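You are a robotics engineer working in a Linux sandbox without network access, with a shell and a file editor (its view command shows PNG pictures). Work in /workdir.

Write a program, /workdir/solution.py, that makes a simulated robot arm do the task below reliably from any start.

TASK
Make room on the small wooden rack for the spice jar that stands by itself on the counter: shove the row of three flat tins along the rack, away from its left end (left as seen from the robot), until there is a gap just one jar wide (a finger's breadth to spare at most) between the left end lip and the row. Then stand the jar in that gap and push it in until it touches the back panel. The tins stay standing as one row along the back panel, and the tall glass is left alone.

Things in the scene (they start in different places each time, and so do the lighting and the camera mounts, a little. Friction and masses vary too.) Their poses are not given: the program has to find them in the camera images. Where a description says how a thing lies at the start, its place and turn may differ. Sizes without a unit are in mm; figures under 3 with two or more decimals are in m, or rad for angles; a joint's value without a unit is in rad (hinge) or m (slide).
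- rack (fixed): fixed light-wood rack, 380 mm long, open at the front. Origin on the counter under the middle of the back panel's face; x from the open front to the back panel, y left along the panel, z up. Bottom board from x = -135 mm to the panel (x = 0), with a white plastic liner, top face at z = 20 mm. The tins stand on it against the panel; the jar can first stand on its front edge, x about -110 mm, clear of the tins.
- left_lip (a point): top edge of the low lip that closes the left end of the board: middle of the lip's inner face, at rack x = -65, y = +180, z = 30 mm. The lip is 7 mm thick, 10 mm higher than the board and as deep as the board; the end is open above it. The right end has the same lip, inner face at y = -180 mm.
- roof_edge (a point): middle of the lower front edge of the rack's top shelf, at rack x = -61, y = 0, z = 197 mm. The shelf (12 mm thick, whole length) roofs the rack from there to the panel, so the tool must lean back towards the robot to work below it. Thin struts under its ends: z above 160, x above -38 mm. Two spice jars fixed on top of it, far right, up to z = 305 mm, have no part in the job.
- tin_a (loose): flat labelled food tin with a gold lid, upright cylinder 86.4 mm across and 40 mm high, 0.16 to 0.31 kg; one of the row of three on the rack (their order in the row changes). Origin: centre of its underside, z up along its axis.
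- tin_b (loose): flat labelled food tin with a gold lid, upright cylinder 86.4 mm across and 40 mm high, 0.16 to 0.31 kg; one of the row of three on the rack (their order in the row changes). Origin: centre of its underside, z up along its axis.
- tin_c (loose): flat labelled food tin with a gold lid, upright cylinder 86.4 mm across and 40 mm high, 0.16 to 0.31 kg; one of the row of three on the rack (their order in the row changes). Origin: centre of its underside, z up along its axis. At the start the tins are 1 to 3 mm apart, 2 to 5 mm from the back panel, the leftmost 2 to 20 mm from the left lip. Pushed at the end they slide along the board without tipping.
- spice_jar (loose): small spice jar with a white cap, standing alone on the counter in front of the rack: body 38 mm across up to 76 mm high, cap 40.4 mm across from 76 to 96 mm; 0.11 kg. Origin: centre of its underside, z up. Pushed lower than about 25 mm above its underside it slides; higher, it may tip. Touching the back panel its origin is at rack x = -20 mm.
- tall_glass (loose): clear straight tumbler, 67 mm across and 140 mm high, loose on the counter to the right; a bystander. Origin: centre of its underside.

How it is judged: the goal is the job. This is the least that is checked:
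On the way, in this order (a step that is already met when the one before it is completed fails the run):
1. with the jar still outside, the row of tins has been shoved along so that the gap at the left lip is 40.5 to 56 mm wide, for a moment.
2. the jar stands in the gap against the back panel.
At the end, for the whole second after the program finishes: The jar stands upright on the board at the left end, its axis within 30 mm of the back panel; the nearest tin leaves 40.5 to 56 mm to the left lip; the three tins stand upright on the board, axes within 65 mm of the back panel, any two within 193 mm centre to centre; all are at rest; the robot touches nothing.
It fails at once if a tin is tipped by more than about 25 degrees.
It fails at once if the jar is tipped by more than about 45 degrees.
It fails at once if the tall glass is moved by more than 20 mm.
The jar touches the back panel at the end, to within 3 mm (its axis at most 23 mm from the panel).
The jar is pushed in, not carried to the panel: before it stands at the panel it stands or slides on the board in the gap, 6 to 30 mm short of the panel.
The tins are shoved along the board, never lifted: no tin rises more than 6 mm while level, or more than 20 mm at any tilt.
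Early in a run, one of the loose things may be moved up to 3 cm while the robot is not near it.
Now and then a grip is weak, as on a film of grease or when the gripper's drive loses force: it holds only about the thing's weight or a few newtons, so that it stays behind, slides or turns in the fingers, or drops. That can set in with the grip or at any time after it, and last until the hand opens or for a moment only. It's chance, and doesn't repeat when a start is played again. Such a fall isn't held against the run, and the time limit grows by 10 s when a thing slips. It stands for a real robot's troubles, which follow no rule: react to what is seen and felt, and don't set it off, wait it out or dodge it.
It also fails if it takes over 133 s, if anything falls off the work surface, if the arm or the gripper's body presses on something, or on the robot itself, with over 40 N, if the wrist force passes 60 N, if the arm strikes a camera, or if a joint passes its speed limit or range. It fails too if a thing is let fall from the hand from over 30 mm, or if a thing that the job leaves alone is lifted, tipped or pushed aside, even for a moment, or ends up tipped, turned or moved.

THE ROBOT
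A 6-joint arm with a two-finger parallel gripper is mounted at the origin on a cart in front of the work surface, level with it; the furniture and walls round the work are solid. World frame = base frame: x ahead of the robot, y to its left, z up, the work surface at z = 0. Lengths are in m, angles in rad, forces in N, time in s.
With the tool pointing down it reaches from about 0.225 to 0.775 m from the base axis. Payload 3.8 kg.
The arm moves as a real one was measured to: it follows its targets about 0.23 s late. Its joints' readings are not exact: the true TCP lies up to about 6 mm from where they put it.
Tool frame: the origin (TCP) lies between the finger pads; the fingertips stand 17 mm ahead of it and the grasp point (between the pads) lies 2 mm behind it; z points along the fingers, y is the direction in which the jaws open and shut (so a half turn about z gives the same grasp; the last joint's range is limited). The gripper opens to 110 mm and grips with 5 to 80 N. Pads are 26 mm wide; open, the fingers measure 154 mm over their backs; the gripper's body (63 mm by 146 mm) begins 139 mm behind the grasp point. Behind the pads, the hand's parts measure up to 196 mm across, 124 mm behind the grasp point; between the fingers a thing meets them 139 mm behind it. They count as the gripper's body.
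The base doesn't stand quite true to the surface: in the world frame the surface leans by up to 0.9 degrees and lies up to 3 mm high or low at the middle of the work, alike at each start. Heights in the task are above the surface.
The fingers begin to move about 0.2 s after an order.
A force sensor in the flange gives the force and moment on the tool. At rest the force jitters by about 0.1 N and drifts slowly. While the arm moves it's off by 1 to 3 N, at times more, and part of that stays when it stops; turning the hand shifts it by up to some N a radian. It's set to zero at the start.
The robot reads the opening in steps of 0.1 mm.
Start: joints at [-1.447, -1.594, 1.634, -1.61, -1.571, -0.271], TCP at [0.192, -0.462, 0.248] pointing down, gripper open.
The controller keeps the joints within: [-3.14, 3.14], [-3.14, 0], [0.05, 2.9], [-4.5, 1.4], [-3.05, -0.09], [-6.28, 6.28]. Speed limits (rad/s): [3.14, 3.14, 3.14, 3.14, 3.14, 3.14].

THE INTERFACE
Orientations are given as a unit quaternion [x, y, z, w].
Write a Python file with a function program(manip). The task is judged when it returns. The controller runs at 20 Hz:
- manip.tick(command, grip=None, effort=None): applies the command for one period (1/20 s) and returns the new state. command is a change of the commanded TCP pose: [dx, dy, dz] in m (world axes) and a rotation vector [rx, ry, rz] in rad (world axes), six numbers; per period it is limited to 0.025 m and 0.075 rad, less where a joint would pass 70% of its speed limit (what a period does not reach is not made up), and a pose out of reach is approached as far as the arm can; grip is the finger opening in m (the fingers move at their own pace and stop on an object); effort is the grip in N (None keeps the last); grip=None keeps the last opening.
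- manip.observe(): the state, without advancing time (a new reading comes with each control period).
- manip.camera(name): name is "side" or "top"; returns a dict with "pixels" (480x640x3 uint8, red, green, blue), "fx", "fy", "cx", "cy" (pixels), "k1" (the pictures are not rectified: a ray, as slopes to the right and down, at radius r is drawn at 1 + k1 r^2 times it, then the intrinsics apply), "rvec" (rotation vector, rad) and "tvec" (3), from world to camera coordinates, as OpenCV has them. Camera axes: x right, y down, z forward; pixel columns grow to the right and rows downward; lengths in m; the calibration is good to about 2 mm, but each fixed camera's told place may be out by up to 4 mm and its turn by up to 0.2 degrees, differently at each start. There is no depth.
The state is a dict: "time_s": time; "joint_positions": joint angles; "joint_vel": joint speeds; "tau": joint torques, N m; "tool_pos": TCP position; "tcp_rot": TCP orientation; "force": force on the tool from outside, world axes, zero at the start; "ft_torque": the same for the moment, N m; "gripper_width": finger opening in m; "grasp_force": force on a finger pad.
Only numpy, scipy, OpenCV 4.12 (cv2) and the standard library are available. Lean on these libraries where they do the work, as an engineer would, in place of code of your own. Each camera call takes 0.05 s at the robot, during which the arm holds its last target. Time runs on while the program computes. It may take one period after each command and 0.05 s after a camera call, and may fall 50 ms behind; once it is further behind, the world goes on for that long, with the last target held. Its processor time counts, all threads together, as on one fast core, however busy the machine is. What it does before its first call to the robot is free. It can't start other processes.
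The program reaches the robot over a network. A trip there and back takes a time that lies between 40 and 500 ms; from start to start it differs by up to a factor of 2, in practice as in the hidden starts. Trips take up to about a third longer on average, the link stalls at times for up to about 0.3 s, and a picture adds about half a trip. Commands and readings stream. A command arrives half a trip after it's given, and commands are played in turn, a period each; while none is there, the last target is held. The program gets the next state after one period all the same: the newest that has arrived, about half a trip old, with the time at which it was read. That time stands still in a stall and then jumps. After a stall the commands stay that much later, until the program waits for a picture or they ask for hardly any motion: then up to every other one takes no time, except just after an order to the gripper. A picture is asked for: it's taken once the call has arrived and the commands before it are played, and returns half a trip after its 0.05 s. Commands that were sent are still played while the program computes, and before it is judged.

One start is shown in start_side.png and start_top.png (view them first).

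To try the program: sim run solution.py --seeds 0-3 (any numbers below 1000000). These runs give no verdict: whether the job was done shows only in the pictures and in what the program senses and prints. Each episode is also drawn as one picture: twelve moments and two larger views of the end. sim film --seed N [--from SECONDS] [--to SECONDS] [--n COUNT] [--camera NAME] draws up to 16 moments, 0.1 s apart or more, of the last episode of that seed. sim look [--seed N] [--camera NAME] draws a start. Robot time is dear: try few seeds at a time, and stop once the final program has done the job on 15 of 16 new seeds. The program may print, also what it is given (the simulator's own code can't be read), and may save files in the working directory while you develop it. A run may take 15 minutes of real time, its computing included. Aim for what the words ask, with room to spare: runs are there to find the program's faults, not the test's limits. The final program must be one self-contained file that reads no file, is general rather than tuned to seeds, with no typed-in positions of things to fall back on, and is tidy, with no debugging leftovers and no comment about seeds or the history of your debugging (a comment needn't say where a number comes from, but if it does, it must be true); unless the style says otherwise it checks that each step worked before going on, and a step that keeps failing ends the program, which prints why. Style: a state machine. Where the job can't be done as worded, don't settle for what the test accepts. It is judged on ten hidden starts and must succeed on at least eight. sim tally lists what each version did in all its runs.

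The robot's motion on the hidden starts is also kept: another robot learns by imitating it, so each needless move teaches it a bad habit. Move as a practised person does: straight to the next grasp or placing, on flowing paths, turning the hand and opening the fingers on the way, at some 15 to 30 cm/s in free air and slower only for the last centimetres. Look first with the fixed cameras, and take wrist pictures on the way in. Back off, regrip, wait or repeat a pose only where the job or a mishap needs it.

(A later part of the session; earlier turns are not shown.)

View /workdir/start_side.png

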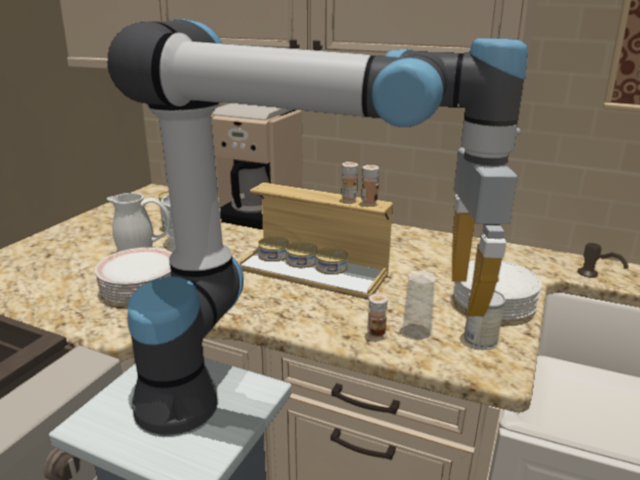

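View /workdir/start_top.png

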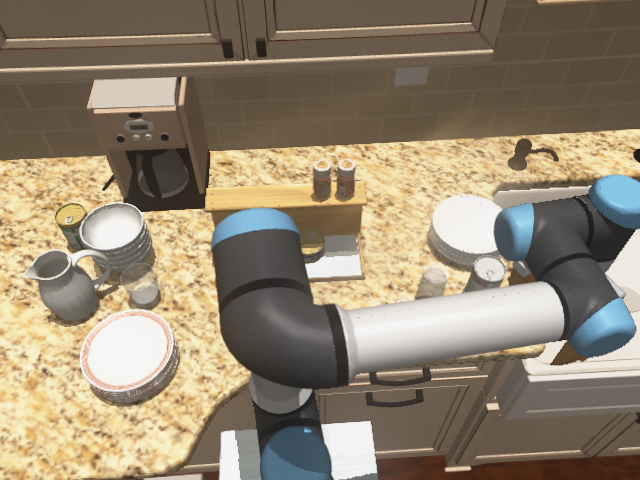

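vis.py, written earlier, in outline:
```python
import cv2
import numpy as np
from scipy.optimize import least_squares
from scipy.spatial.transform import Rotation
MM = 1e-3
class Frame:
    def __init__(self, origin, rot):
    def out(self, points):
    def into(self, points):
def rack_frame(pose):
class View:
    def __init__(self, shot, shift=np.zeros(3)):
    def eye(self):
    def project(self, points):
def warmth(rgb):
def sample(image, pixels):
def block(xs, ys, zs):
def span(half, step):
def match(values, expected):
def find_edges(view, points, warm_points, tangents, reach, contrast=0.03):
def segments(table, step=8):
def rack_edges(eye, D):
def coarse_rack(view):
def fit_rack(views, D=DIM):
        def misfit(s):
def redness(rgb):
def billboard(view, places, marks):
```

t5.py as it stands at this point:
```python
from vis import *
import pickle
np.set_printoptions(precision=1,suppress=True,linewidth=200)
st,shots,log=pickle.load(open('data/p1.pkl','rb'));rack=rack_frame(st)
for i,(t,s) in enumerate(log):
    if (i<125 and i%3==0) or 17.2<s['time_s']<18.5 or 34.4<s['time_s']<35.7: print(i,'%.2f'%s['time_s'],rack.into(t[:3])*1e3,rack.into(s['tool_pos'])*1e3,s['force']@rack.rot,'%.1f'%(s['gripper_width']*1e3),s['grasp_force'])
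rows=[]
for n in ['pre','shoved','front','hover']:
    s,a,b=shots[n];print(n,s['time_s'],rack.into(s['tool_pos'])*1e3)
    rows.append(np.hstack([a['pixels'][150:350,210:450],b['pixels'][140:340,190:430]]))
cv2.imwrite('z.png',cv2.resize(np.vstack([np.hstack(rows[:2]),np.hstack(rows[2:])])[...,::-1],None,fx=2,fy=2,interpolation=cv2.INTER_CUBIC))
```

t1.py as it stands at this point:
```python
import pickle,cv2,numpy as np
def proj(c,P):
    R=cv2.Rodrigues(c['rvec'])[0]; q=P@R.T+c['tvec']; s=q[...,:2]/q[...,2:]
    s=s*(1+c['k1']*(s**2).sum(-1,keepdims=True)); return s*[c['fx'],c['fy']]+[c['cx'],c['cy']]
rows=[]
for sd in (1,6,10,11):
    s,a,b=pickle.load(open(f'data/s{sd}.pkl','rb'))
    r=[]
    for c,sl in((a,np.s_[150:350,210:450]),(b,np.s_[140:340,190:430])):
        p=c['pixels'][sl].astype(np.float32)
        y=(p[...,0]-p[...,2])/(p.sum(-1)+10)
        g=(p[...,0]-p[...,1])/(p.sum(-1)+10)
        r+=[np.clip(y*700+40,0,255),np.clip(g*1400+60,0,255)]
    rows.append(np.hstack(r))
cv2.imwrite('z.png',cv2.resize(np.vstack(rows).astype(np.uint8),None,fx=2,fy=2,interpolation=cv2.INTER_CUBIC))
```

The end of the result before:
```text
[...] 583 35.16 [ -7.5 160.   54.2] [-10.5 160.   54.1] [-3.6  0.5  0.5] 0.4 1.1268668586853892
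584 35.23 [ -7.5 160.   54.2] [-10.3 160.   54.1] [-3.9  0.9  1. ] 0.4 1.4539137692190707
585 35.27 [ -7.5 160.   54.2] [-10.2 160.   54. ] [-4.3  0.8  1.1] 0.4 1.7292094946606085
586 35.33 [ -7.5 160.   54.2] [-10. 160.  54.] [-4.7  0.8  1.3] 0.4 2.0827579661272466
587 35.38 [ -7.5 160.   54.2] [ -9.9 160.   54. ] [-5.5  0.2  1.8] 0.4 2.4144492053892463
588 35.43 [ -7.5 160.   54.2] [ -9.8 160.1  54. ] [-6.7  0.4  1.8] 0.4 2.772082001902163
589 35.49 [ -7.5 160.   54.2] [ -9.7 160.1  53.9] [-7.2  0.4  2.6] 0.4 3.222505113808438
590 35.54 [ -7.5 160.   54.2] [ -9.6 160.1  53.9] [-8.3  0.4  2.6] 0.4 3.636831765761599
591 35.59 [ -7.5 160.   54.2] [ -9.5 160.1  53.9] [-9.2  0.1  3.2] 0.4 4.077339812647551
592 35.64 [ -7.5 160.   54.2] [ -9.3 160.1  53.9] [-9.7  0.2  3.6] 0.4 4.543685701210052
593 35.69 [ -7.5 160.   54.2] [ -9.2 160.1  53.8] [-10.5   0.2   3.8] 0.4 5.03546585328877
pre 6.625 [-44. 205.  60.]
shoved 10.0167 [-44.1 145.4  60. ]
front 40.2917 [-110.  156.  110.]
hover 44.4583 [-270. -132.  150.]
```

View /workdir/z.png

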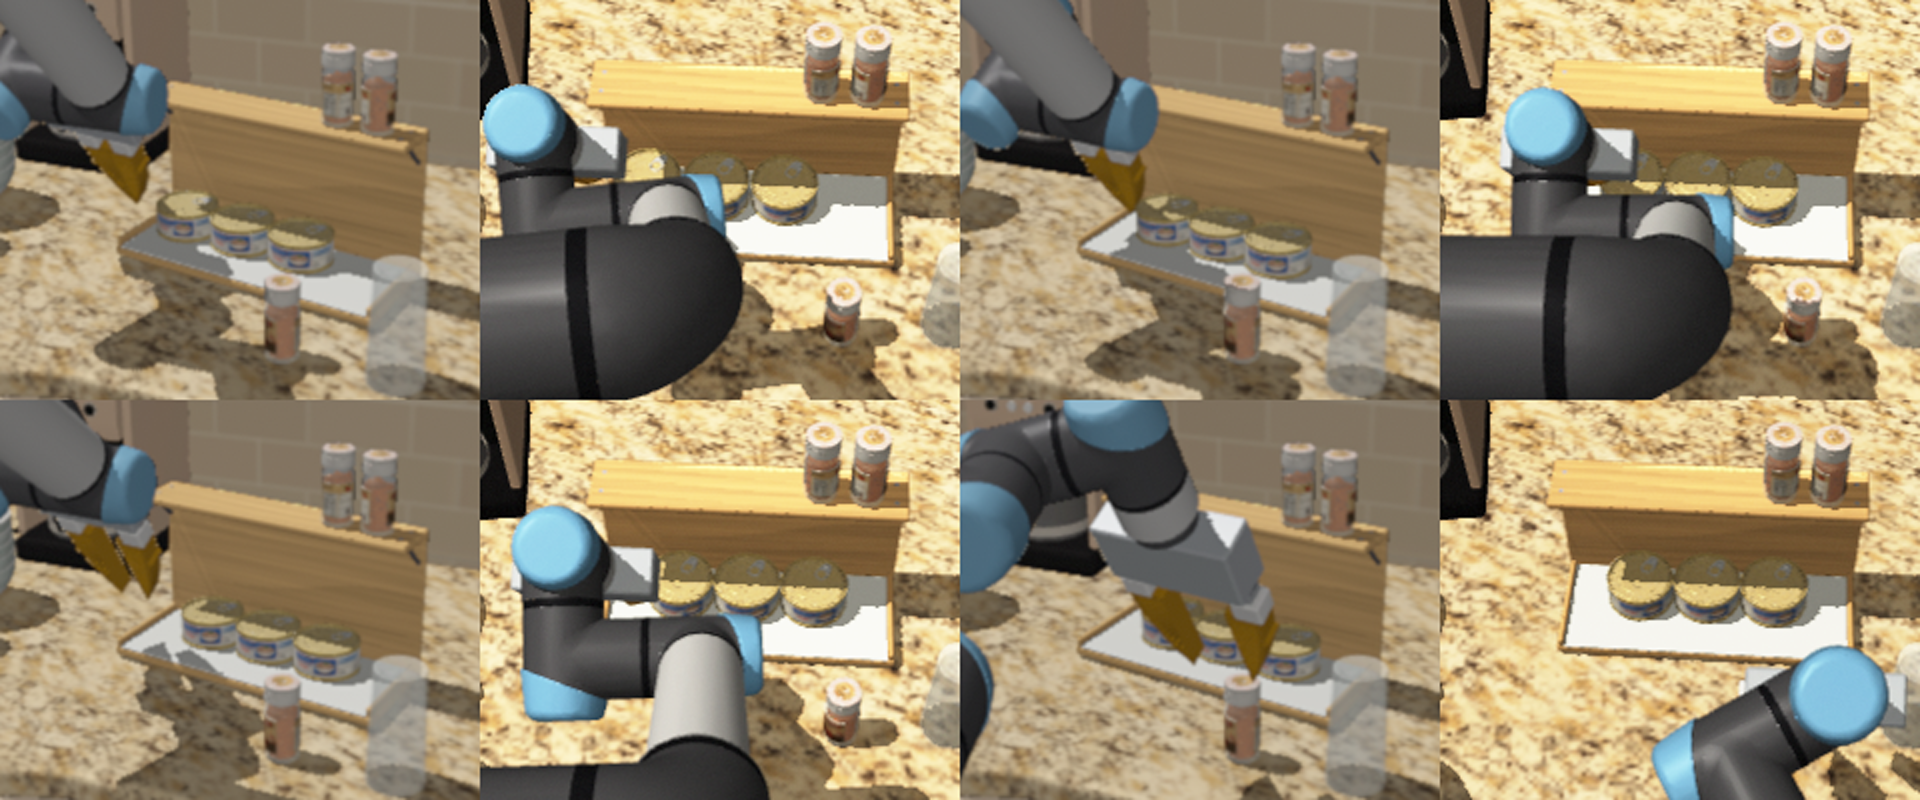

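```bash
cd /workdir; cat > t6.py <<'E'
from vis import *
import pickle
st,shots,log=pickle.load(open('data/p1.pkl','rb'));rack=rack_frame(st)
g=lambda x:np.repeat(np.clip(x,0,255)[...,None],3,2)
rows=[]
for n in ['shoved','front']:
    s,a,b=shots[n];cr=a['pixels'][215:305,262:392].astype(np.float32)
    rows.append(np.vstack([cr[...,::-1],g(warmth(cr)*450+40),g((cr[...,0]-cr[...,1])/(cr.sum(-1)+10)*1400+40)]))
cv2.imwrite('z.png',cv2.resize(np.hstack(rows).astype(np.uint8),None,fx=6.5,fy=6.5,interpolation=cv2.INTER_CUBIC))
E
python3 t6.py
```

View /workdir/z.png

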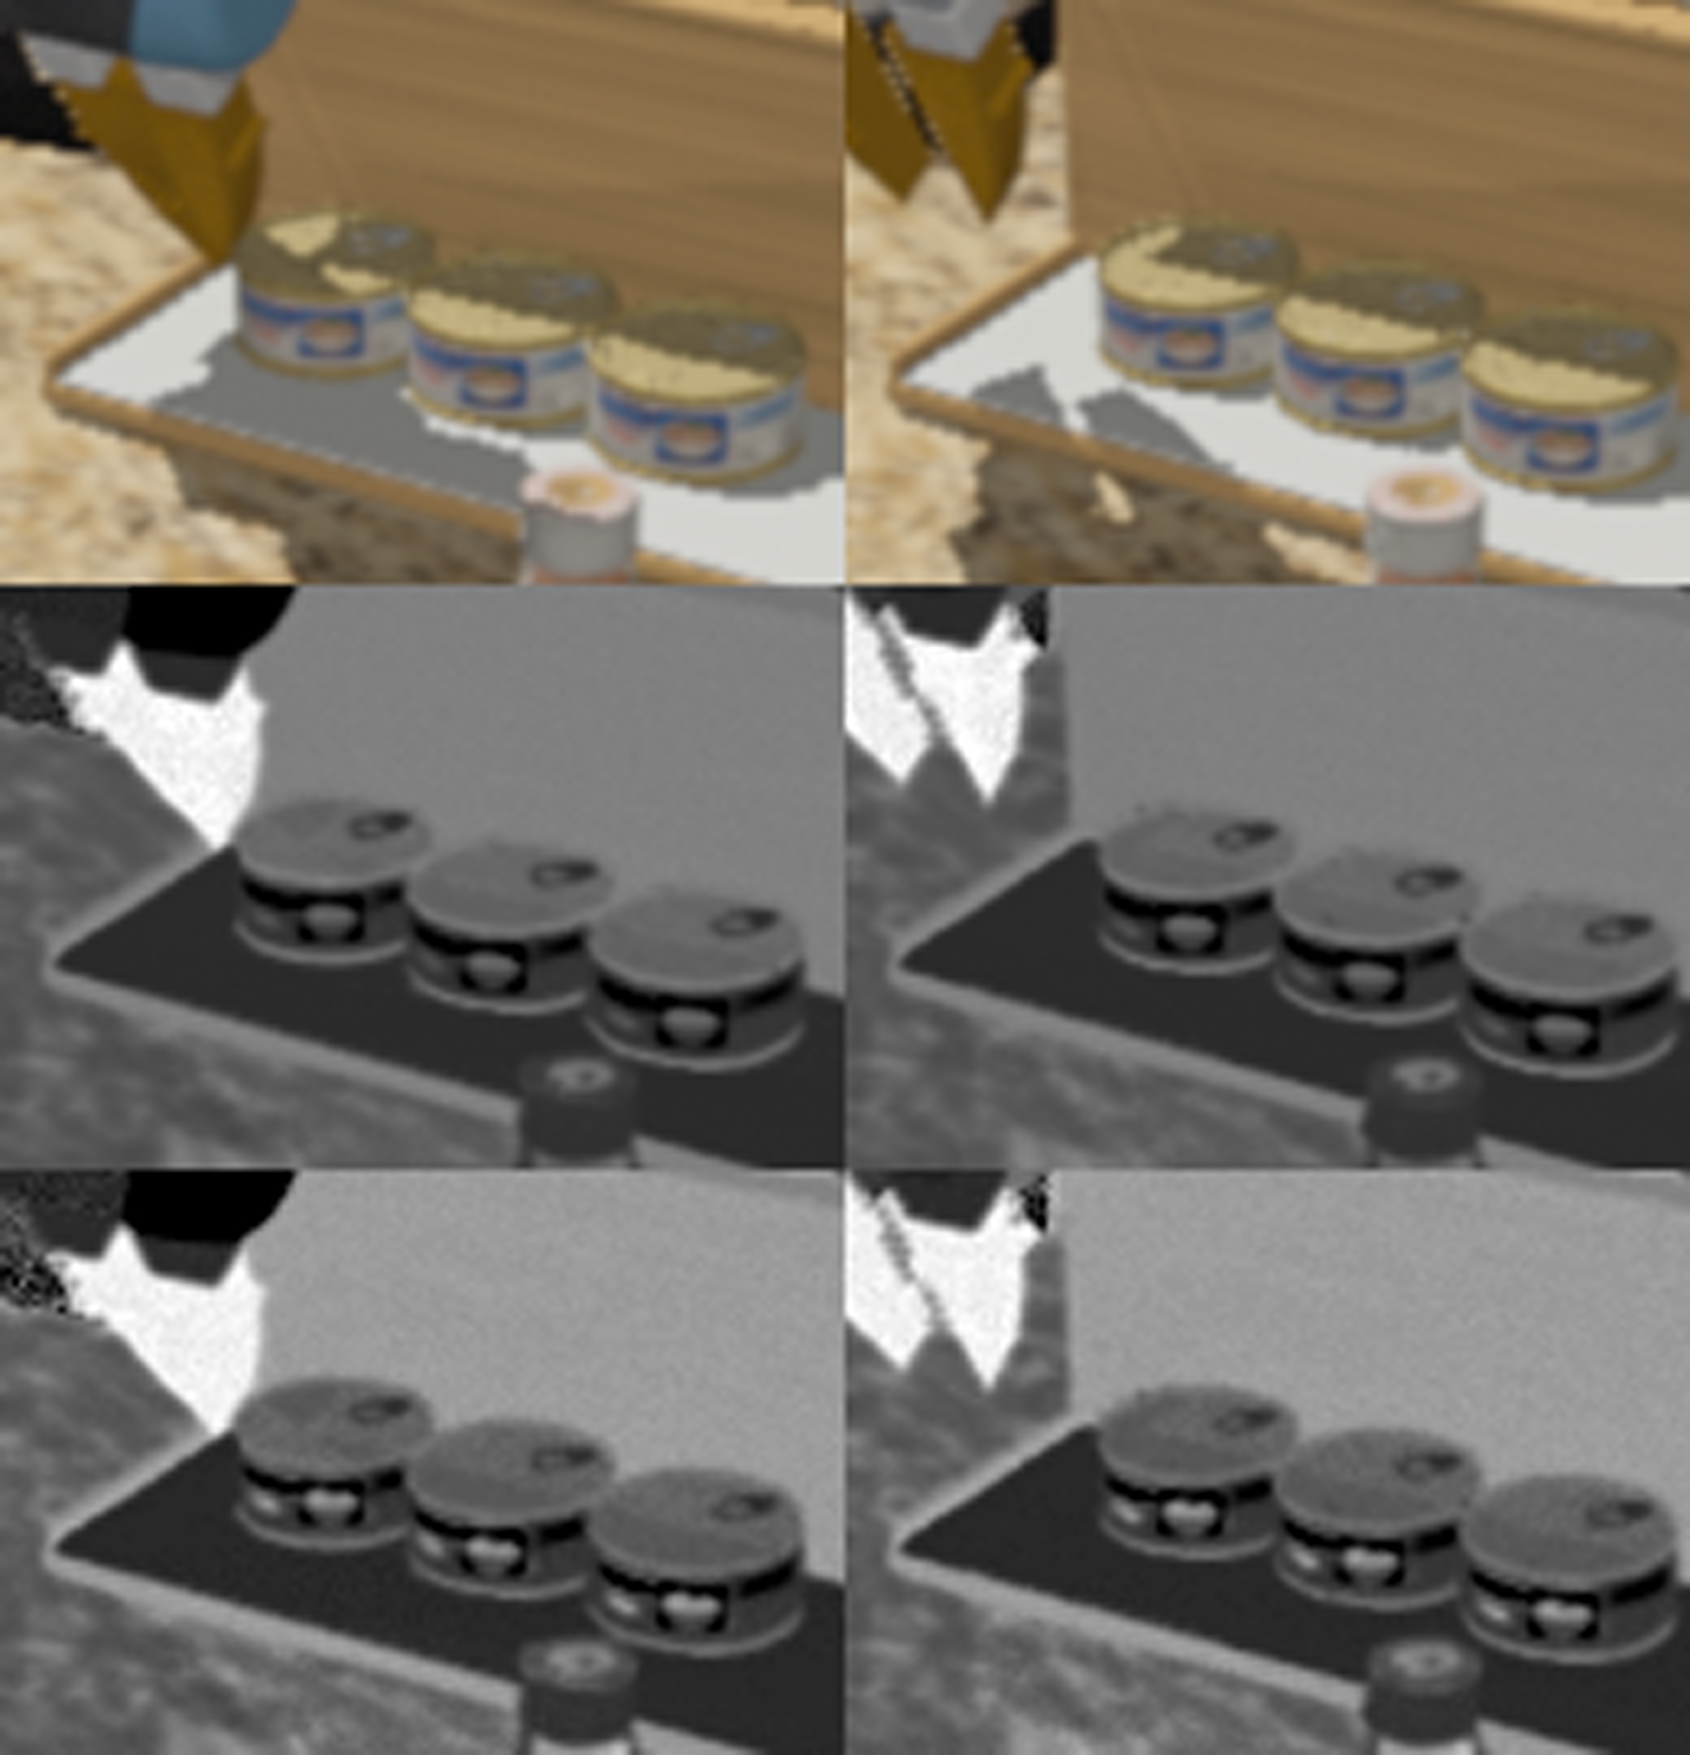

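```bash
cd /workdir; cat > vis.py <<'E'
import cv2
import numpy as np
from scipy.optimize import least_squares
from scipy.spatial.transform import Rotation

MM = 1e-3
UP = np.array([0.0, 0.0, 1.0])
cv2.setNumThreads(1)

BOARD_Z, LIP_Y = 20 * MM, 180 * MM
TIN_RADIUS = 43.2 * MM
WARM, ORANGE = np.float32([1, 0, -1]), np.float32([2, -2, 0])

class Frame:
    """A rigid frame; `rot` and `origin` place it in the world."""
    def __init__(self, origin, rot):
        self.origin, self.rot = np.asarray(origin, float), rot
    def to_world(self, points):
        return np.asarray(points) @ self.rot.T + self.origin
    def to_local(self, points):
        return (np.asarray(points) - self.origin) @ self.rot

def tint(rgb, weights):
    return rgb @ weights / (rgb.sum(-1) + 10)

def redness(rgb):
    r, g, b = rgb[..., 0], rgb[..., 1], rgb[..., 2]
    return (r - g - 0.6 * abs(g - b)) / (r + g + b + 30)

class View:
    def __init__(self, shot, frame=None):
        self.shot=shot
        self.rgb = shot["pixels"].astype(np.float32)
        self.place(frame or Frame(np.zeros(3), np.eye(3)))
    def place(self, frame):
        rot = cv2.Rodrigues(np.asarray(self.shot["rvec"], float))[0]
        self.rot, self.tvec = rot @ frame.rot, rot @ frame.origin + self.shot["tvec"]
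        self.eye = -self.tvec @ self.rot
    def project(self, points):
        ray = points @ self.rot.T + self.tvec
        x, y = ray[..., 0] / ray[..., 2], ray[..., 1] / ray[..., 2]
        shot = self.shot
        bend = 1 + shot["k1"] * (x * x + y * y)
        return np.stack([shot["fx"] * bend * x + shot["cx"], shot["fy"] * bend * y + shot["cy"]], -1)
    def facing(self, places, marks):
        toward = (self.eye - places) * [1, 1, 0]
        toward /= np.linalg.norm(toward, axis=-1, keepdims=True)
        axes = np.stack([np.cross(UP, toward), toward, np.broadcast_to(UP, toward.shape)], -2)
        return places[..., None, :] + marks @ axes

def sample(image, pixels):
    return cv2.remap(image, pixels.astype(np.float32), None, cv2.INTER_LINEAR, borderMode=cv2.BORDER_REPLICATE)

def block(xs, ys, zs):
    return np.stack(np.meshgrid(xs, ys, zs, indexing="ij"), -1).reshape(-1, 3) * MM

def span(half, step):
    n = round(half / step)
    return np.arange(-n, n + 1) * step

def arc(radius, z, degrees):
    a = np.radians(degrees)
    return np.stack([radius * np.sin(a), radius * np.cos(a), np.full(len(a), z)], 1) * MM

def template(*parts):
    return np.vstack([p for p, _ in parts]), np.concatenate([np.full(len(p), v) for p, v in parts])

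def match(values, expected):
    v = values - values.mean(-1, keepdims=True)
    e = expected - expected.mean()
    return v @ e / (np.linalg.norm(v, axis=-1) * np.linalg.norm(e) + 1e-9)

class Edges:
    def __init__(self, view, points, tangents, inside, weights, reach, contrast=0.03):
        at = view.project(points)
        along = view.project(points + tangents * MM) - at
        along /= np.linalg.norm(along, axis=1, keepdims=True)
        normal = along[:, ::-1] * [1, -1]
        normal *= np.sign(np.sum((view.project(points + inside * MM) - at) * normal, 1))[:, None]
        steps = span(reach + 1, 0.5)
        line = at[:, None] + steps[:, None] * normal[:, None]
        rgb = sum(sample(view.rgb, line + s * along[:, None]) for s in (-1, 0, 1)) / 3
        colour = tint(rgb, weights)
        rise = colour[:, 4:] - colour[:, :-4]
        rows = np.arange(len(at))
        k = np.argmax(rise * (1 - 0.3 * (steps[2:-2] / reach) ** 2), 1)
        level = (colour[rows, k] + colour[rows, k + 4]) / 2
        slope = np.maximum(np.diff(rgb @ weights - level[:, None] * rgb.sum(-1), axis=1), 0)
        middle = (steps[1:] + steps[:-1]) / 2
        weight = slope ** 2 * (abs(middle - steps[k + 2][:, None]) < 1.6)
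        offset = weight @ middle / (weight.sum(1) + 1e-9)
        self.good = (rise[rows, k] > contrast) & (k > 0) & (k < rise.shape[1] - 1)
        self.view, self.points, self.normal = view, points[self.good], normal[self.good]
        self.pixels = (at + offset[:, None] * normal)[self.good]
    def misfit(self, shift=0.0):
        error = np.sum((self.view.project(self.points + shift) - self.pixels) * self.normal, 1)
        return np.sign(error) * 0.7 * np.sqrt(np.log1p((error / 0.7) ** 2))

def solve(residual, start):
    return least_squares(residual, start, x_scale=MM, method="lm", ftol=1e-4).x

def segments(table, step):
    points, tangents, inside = [], [], []
    for a, b, inward in table:
        run = np.subtract(b, a)
        length = np.linalg.norm(run)
        n = max(3, int(length / step))
        points.append(np.linspace(a, b, n) * MM)
        tangents.append(np.tile(run / length, (n, 1)))
        inside.append(np.tile(inward, (n, 1)))
    return np.vstack(points), np.vstack(tangents), np.vstack(inside)

def rack_outline(eye):
    end_seen = eye[1] < -LIP_Y
    back, lip = (11, 30) if end_seen else (0, 20)
    table = [
        ((11, 180, 209), (11, -50, 209), (0, 0, -1)),
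        ((0, 188, 75), (0, 188, 125), (0, -1, 0)),
        ((back, -188, 40), (back, -188, 125), (0, 1, 0)),
        ((-131, 170, 20), (-131, -170, 20), (-1, 0, 0)),
        ((-122, 180, 20), (-85, 180, 20), (0, 1, 0)),
        ((-125, 188, 30), (-70, 188, 30), (0, -1, 0)),
        ((0, -115, 20), (0, -160, 20), (0, 0, 1)),
        ((-120, -180, lip), (-15, -180, lip), (0, -1, 0))]
    if end_seen:
        table += [((-55, 188, 209), (5, 188, 209), (0, -1, 0)),
                  ((0, 188, 125), (0, 188, 155), (0, -1, 0)),
                  ((back, -188, 125), (back, -188, 190), (0, 1, 0)),
                  ((-135, 170, 9), (-135, -170, 9), (0, 0, 1))]
    return segments(table, 6)

def search_rack(view):
    points, expected = template(
        (block([0], span(170, 34), [95, 130, 165]), 1), (block([-25], [170, 100, 30, -40], [209]), 1),
        (block([-112], span(160, 32), [20]), 0), (block([-80, -40], [-150], [20]), 0),
        (block([0], [-215, 215], [80, 120, 160]), 0.45), (block([0], [170, 100, 30, -40], [235]), 0.45),
        (block([-165], span(160, 40), [0]), 0.45))
    image = cv2.GaussianBlur(tint(view.rgb, WARM), (0, 0), 2)
    place, yaw = np.array([0.62, 0, 0]), 0.0
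    for offsets, turns in ((block(span(160, 20), span(300, 20), [0]), span(0.5, 0.1)),
                           (block(span(30, 5), span(30, 5), [0]), span(0.12, 0.03))):
        places, yaws = place + offsets, yaw + turns
        scores = np.array([match(sample(image, view.project(
            places[:, None] + Rotation.from_euler("z", a).apply(points))), expected) for a in yaws])
        i, j = np.unravel_index(scores.argmax(), scores.shape)
        place, yaw = places[j], yaws[i]
    return place, yaw, scores.max()

def find_rack(views):
    place, yaw, score = search_rack(views[0])
    start = np.r_[place, yaw, np.zeros(8)]
    spread = np.r_[1, 1, 0.002, 1, 0.008, 0.008, np.full(6, 0.003)]
    def put(s):
        rot = Rotation.from_euler("zyx", s[3:6]).as_matrix()
        frames = [Frame(s[:3] + shift, rot) for shift in (s[6:9], s[9:12])]
        for view, frame in zip(views, frames):
            view.place(frame)
        return Frame(s[:3], rot), frames
    def residual(s):
        put(s)
        return np.concatenate([e.misfit() for e in edges] + [(s - start) / spread])
    state = start
    for reach, cameras in ((5, 1), (6, 2), (3, 2), (2.5, 2)):
        put(state)
        edges = [Edges(view, *rack_outline(view.eye), WARM, reach) for view in views[:cameras]]
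        state = solve(residual, state)
    return *put(state), state

def tin_outline(view, place):
    """orange"""
    far, near = np.arange(84, 280, 6), np.arange(-72, 73, 6)
    points = np.vstack([arc(43, 59.5, far), arc(42.6, 55, near), arc(43, 20.5, near)])
    angles = np.r_[far, near, near]
    outward = np.r_[np.ones(len(far)), -np.ones(2 * len(near))]
    return (view.facing(place, points), view.facing(place, arc(1e3, 0, angles + 90)) - place,
            (view.facing(place, arc(1e3, 0, angles)) - place) * outward[:, None])

def find_tins(view):
    lid = np.vstack([arc(33, 59, np.arange(0, 360, 30)), arc(15, 59, np.arange(0, 360, 60))])
    near = np.arange(-60, 61, 15)
    marks, expected = template((lid, 0.45), (arc(43, 49, near), -0.1), (arc(43, 29, near), 0.1), (arc(43, 22, near), 0.3),
                               (arc(56, 20, near[2:-2]), 0), (arc(56, 60, np.arange(140, 221, 10)), 0.9))
    places = block(np.arange(-100, -35, 3), span(141, 3), [0])
    scores = match(sample(tint(view.rgb, ORANGE), view.project(view.facing(places, marks))), expected)
    tins, quality = [], []
    for _ in range(3):
        place = places[scores.argmax()]
        quality.append(scores.max())
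        scores[np.linalg.norm(places - place, axis=1) < 0.075] = -1
        for reach in (3, 2):
            edges = Edges(view, *tin_outline(view, place), ORANGE, reach)
            place = place + np.r_[solve(lambda s: np.r_[edges.misfit(np.r_[s, 0]), s / 0.01], np.zeros(2)), 0]
        tins.append(place)
    return np.array(sorted(tins, key=lambda p: -p[1])), min(quality)

JAR_MARKS, JAR_WARMTH = template(
    (arc(7, 96, np.arange(0, 360, 45)), 0.14), (arc(16.5, 96, np.arange(0, 360, 30)), 0.03),
    (arc(20, 88, np.arange(-60, 61, 20)), 0.02), (arc(20, 80, np.arange(-60, 61, 20)), 0.02),
    (arc(17, 70, np.arange(-45, 46, 15)), 0.18), (arc(17, 65, np.arange(-45, 46, 15)), 0.18))
JAR_BODY, JAR_RED = template(
    (arc(17, 70, np.arange(-45, 46, 15)), 1), (arc(17, 65, np.arange(-60, 61, 15)), 1),
    (block([-9, 0, 9], [16], [7, 20, 35, 50]), 0.6), (arc(20, 82, np.arange(-60, 61, 20)), 0.1),
    (block([-24, 24], [0], [15, 30, 45, 60, 68]), 0))

def find_jar(view, places):
    warm, red = tint(view.rgb, WARM), redness(view.rgb)
    def score(places):
        cap = match(sample(warm, view.project(view.facing(places, JAR_MARKS))), JAR_WARMTH)
        body = match(np.clip(sample(red, view.project(view.facing(places, JAR_BODY))), -0.03, 0.09), JAR_RED)
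        return 0.7 * cap + 0.3 * body
    rough = score(places)
    near = (places[np.argsort(rough)[-5:], None] + block(span(6, 1), span(4, 1), [0])).reshape(-1, 3)
    fine = score(near)
    weight = np.maximum(fine - fine.max() + 0.03, 0)
    p=weight @ near / weight.sum()
    return p, fine.max(), rough[np.linalg.norm(places-p,axis=1)>.04].max(initial=0)

def find_glass(view, places):
    heights = np.arange(10, 140, 12)
    warm = cv2.GaussianBlur(tint(view.rgb, WARM), (0, 0), 1)
    def mean(marks):
        return sample(warm, view.project(view.facing(places, marks))).mean(1)
    sides = [mean(block([39 * s], [0], heights)) - mean(block([27 * s], [0], heights)) for s in (-1, 1)]
    foot = mean(arc(44, 0, np.arange(-50, 51, 10))) - mean(arc(24, 0, np.arange(-50, 51, 10)))
    rim = mean(arc(44, 140, np.arange(130, 231, 10))) - mean(arc(24, 140, np.arange(130, 231, 10)))
    scores = np.clip([*sides, foot, rim], -0.05, 0.05).mean(0)+0.2*np.min([*sides,foot],0)
    p=places[scores.argmax()]
    return p, scores.max(), scores[np.linalg.norm(places-p,axis=1)>.06].max()
E
cat > t7.py <<'E'
from vis import *
import pickle,time
np.set_printoptions(precision=1,suppress=True,linewidth=200)
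ims=[]
def draw(v,tins,jar,gl,o,sz=(250,140),k=2.5):
    im=cv2.resize(v.rgb[o[1]:o[1]+sz[1],o[0]:o[0]+sz[0],::-1].astype(np.uint8),None,fx=k,fy=k,interpolation=cv2.INTER_CUBIC)
    A=np.arange(0,360,15)
    P=[tin_outline(v,t)[0] for t in tins]+[jar+arc(20,96,A),jar+arc(19,0,A),gl+arc(33.5,0,A),gl+arc(33.5,140,A)]
    for q in v.project(np.vstack(P)): cv2.circle(im,tuple(((q-o+.5)*k-.5).round().astype(int)),1,(0,0,255),-1)
    return im
if __name__=='__main__':
  for sd in range(13):
    s,a,b=pickle.load(open(f'data/s{sd}.pkl','rb'))
    t=time.process_time();V=[View(a),View(b)];rack,fr,st=find_rack(V);v=V[0]
    tins,q=find_tins(v); jar,js,j2=find_jar(v,block(np.arange(-340,-145,5),span(380,4),[0])); gl,gs,g2=find_glass(v,block(np.arange(-340,0,8),np.arange(-520,0,6),[0]))
    print(sd,'%.2f'%(time.process_time()-t),st[:3]*1e3,np.degrees(st[3:6]),st[6:]*1e3)
    print('    x',tins[:,0]*1e3,'gaps',-np.diff(np.r_[223.2,tins[:,1]*1e3])-86.4,'%.2f'%q,'jar',jar[:2]*1e3,'%.2f %.2f'%(js,j2),'glass',gl[:2]*1e3,rack.to_world(gl)[:2]*1e3,'%.3f %.3f'%(gs,g2),'d %.0f'%(np.linalg.norm(gl-jar)*1e3))
    print('    top',find_tins(V[1])[0][:,:2].ravel()*1e3,'side',tins[:,:2].ravel()*1e3, find_jar(V[1],jar+block(span(20,4),span(20,4),[0]))[0][:2]*1e3)
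    ims.append(draw(v,tins,jar,gl,np.array([215,215])))
  cv2.imwrite('z.png',np.vstack([np.hstack(ims[i:i+3]) for i in range(1,13,3)]))
  st,shots,log=pickle.load(open('data/p1.pkl','rb'))
  rack,fr,st=find_rack([View(shots['start'][1]),View(shots['start'][2])])
  for n,(s,a,b) in shots.items():
    print(n,[find_tins(View(c,f))[0][:,:2].ravel()*1e3 for c,f in zip((a,b),fr)],rack.to_local(s['tool_pos'])*1e3)
E
OMP_NUM_THREADS=1 python3 t7.py
```

View /workdir/z.png

```text
0 2.41 [ 688.3 -137.1   -1.5] [-10.   -0.8  -0.6] [-3.7  0.7 -3.4  3.7 -0.7  0.1]
    x [-45.9 -47.3 -44.4] gaps [2.8 1.3 1.7] 0.87 jar [-207.1  -46.8] 0.91 0.79 glass [-252. -208.] [ 404.1 -298.4] 0.061 0.039 d 167
    top [ -43.1  133.5  -42.3  -42.9  -70.8 -115.7] side [-45.9 134.  -47.3  46.3 -44.4 -41.8] [-213.7  -52.1]
1 0.52 [ 666.  -120.9   -0.8] [ 9.4 -0.7 -0.1] [ 0.7 -4.8  0.1 -0.7  4.8 -1.9]
    x [-46.  -46.1 -46. ] gaps [12.9  1.5  0.7] 0.85 jar [-174.3  -50.3] 0.93 0.83 glass [-236. -136.] [ 455.4 -293.6] 0.055 0.042 d 106
    top [ -43.7   35.1  -44.2  -52.8  -70.2 -129.5] side [-46.  123.9 -46.1  36.1 -46.  -51. ] [-179.3  -53. ]
2 0.66 [644.3 -81.7   1.8] [-8.4 -0.7 -0.6] [-2.9  1.2  2.6  2.9 -1.2  1.3]
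    x [-45.8 -45.6 -45.5] gaps [6.2 1.4 1.6] 0.86 jar [-234.5 -132. ] 0.94 0.75 glass [-196. -250.] [ 413.7 -300.2] 0.058 0.039 d 124
    top [ -43.3   42.   -43.5  -45.5  -68.5 -132.4] side [-45.8 130.6 -45.6  42.9 -45.5 -45.2] [-239.9 -135.1]
3 0.40 [636.5 -35.6   2.2] [ 1.4 -0.1 -0.6] [-2.4 -2.5 -0.5  2.4  2.5  5.5]
    x [-46.6 -45.3 -43.9] gaps [12.7  1.5  1.5] 0.92 jar [-180.5   37.9] 0.92 0.84 glass [-196. -304.] [ 447.8 -344.1] 0.050 0.038 d 342
    top [ -45.4  138.6  -45.3  -53.2  -69.6 -130.6] side [-46.6 124.1 -45.3  36.2 -43.9 -51.7] [-182.    27.9]
4 0.33 [ 678.5 -134.1    0.7] [-9.4  0.3 -0.8] [ 0.8 -2.1 -1.5 -0.8  2.1  3.1]
    x [-45.4 -43.9 -43.3] gaps [12.2  2.3  0.9] 0.90 jar [-237.8 -123.8] 0.93 0.78 glass [ -92. -418.] [ 519.1 -531.3] 0.042 0.041 d 328
    top [ -45.3   34.1  -44.5  -53.1  -72.7 -132.4] side [-45.4 124.6 -43.9  35.9 -43.3 -51.4] [-242.  -124.9]
5 0.34 [608.7   8.7   1.5] [-4.6 -0.5 -0.4] [-2.4 -1.3  3.9  2.4  1.3 -0.6]
    x [-48.4 -47.7 -45.5] gaps [14.3 -0.4  0.9] 0.82 jar [-187.6   16. ] 0.92 0.73 glass [-196. -316.] [ 387.8 -290.4] 0.050 0.037 d 332
    top [ -39.1  129.6 -102.1  -36.1  -69.3 -111.3] side [-48.4 122.5 -47.7  36.5 -45.5 -50.8] [-207.5    2.8]
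6 0.53 [ 636.2 -102.3    1.5] [-2.3 -1.  -0.3] [-0.8 -0.7  2.8  0.8  0.7  0.6]
    x [-46.  -45.8 -45.4] gaps [8.2 2.  1.3] 0.92 jar [-206.9  130.7] 0.92 0.78 glass [-228. -190.] [ 400.9 -283.2] 0.059 0.043 d 321
    top [ -42.8   39.3  -43.4  -47.6  -68.5 -130.5] side [-46.  128.6 -45.8  40.2 -45.4 -47.5] [-213.2  154.2]
7 0.47 [620.9 -80.2   0.8] [-5.3 -0.8 -0.5] [-2.7 -0.4  0.2  2.7  0.4  1.5]
    x [-46.4 -44.9 -44.8] gaps [3.7 0.9 2.5] 0.82 jar [-198.1   37.7] 0.89 0.77 glass [-140. -268.] [ 456.8 -334.1] 0.041 0.032 d 311
    top [ -36.3   41.1  -43.1  -43.7  -69.3 -120.3] side [-46.4 133.1 -44.9  45.8 -44.8 -43.1] [-213.   39.]
8 0.43 [ 602.4 -104.1    0.1] [ 6.1 -0.6 -0.3] [-0.6 -2.9  0.8  0.6  2.9 -0.6]
    x [-45.4 -45.7 -45.1] gaps [13.   1.5  2.1] 0.93 jar [-185.4    8.4] 0.92 0.83 glass [-220. -160.] [ 400.7 -286.6] 0.052 0.042 d 172
    top [ -95.9   15.3  -44.1  -53.1  -68.8 -129. ] side [-45.4 123.8 -45.7  35.9 -45.1 -52.6] [-190.     5.5]
9 1.39 [588.4  16.4   0.4] [ 5.9 -0.4 -0. ] [-4.3  1.1 -2.6  4.3 -1.1  3.6]
    x [-46.6 -46.8 -46.5] gaps [3.9 1.4 0.9] 0.91 jar [-191.1 -175.5] 0.95 0.81 glass [-172. -286.] [ 446.9 -285.9] 0.051 0.036 d 112
    top [-103.   133.8  -99.3  -29.1  -45.9  -89.3] side [-46.6 132.9 -46.8  45.1 -46.5 -42.2] [-195.9 -176.2]
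10 0.58 [625.5 -32.1   1.4] [-7.8  0.1 -0.6] [-2.   0.1 -1.   2.  -0.1  4.2]
    x [-45.3 -44.9 -44. ] gaps [16.7  0.7  1. ] 0.90 jar [-217.4  101.7] 0.90 0.70 glass [-180. -280.] [ 409.3 -285.2] 0.057 0.041 d 384
    top [ -48.8  134.   -45.5  -56.4  -70.1 -135.8] side [-45.3 120.1 -44.9  33.1 -44.  -54.3] [-232.9   79.7]
11 0.45 [633.9 -20.6   1.5] [-10.    0.   -0.6] [ 1.1  0.1  3.2 -1.1 -0.1  0.1]
    x [-46.9 -45.3 -44. ] gaps [2.7 0.9 2.2] 0.81 jar [-179.5    4.4] 0.91 0.77 glass [-140. -346.] [ 435.7 -336.9] 0.059 0.039 d 353
    top [ -44.1  133.1  -50.5  -74.3  -70.9 -135.7] side [-46.9 134.1 -45.3  46.9 -44.  -41.7] [-171.3    3.4]
12 0.54 [575.   47.7   0.4] [-6.6 -0.7 -0.4] [-3.   0.6 -0.2  3.  -0.6  1. ]
    x [-48.8 -45.7 -44.5] gaps [15.4  0.9  1.7] 0.84 jar [-151.9 -281.8] 0.96 0.77 glass [ -60. -310.] [ 479.7 -253.4] 0.048 0.037 d 96
    top [ -57.4  138.4  -73.   -48.   -66.1 -136.3] side [-48.8 121.4 -45.7  34.  -44.5 -54.1] [-158.4 -286. ]
start [array([-45.8, 130.6, -45.6,  42.9, -45.5, -45.2]), array([ -43.3,   42. ,  -43.5,  -45.5,  -68.5, -132.4])] [-388.1 -444.   248.1]
pre [array([-45.8, 130.6, -45.4,  42.7, -45.7, -45. ]), array([ -42.9,  119.5,  -43.7,  -45.5,  -68.4, -132. ])] [-44.1 205.3  60.5]
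shoved [array([-42.7, 100.6, -42.7,  15.8, -46.5, -70.3]), array([ -37.2,   49.4,  -44.4,  -71.1,  -69. , -134. ])] [-44.3 145.7  60.5]
board [array([-42.2, 100.2, -42.8,  15.6, -46.1, -70.3]), array([-40.3, 101.1, -40.8,  14.9, -44.4, -71. ])] [-104.7  160.4   37. ]
panel [array([-42.2, 101.1, -43.2,  15.7, -46.2, -70.2]), array([ -39.9,   63. ,  -44.4,  -71.1,  -69. , -133.9])] [ -8.7 160.3  54. ]
front [array([-45.7,  89.1, -45.4,   3.5, -46.1, -82.6]), array([-44.1,  88.5, -49.8,   7.4, -44.4, -83.2])] [-109.9  156.4  110.8]
hover [array([-107.8,   23.8,  -87.5,  -50. ,  -27.5, -133.8]), array([-44.1,  89. , -43.5,   2.8, -44.3, -83.3])] [-270.1 -131.4  151.7]
```

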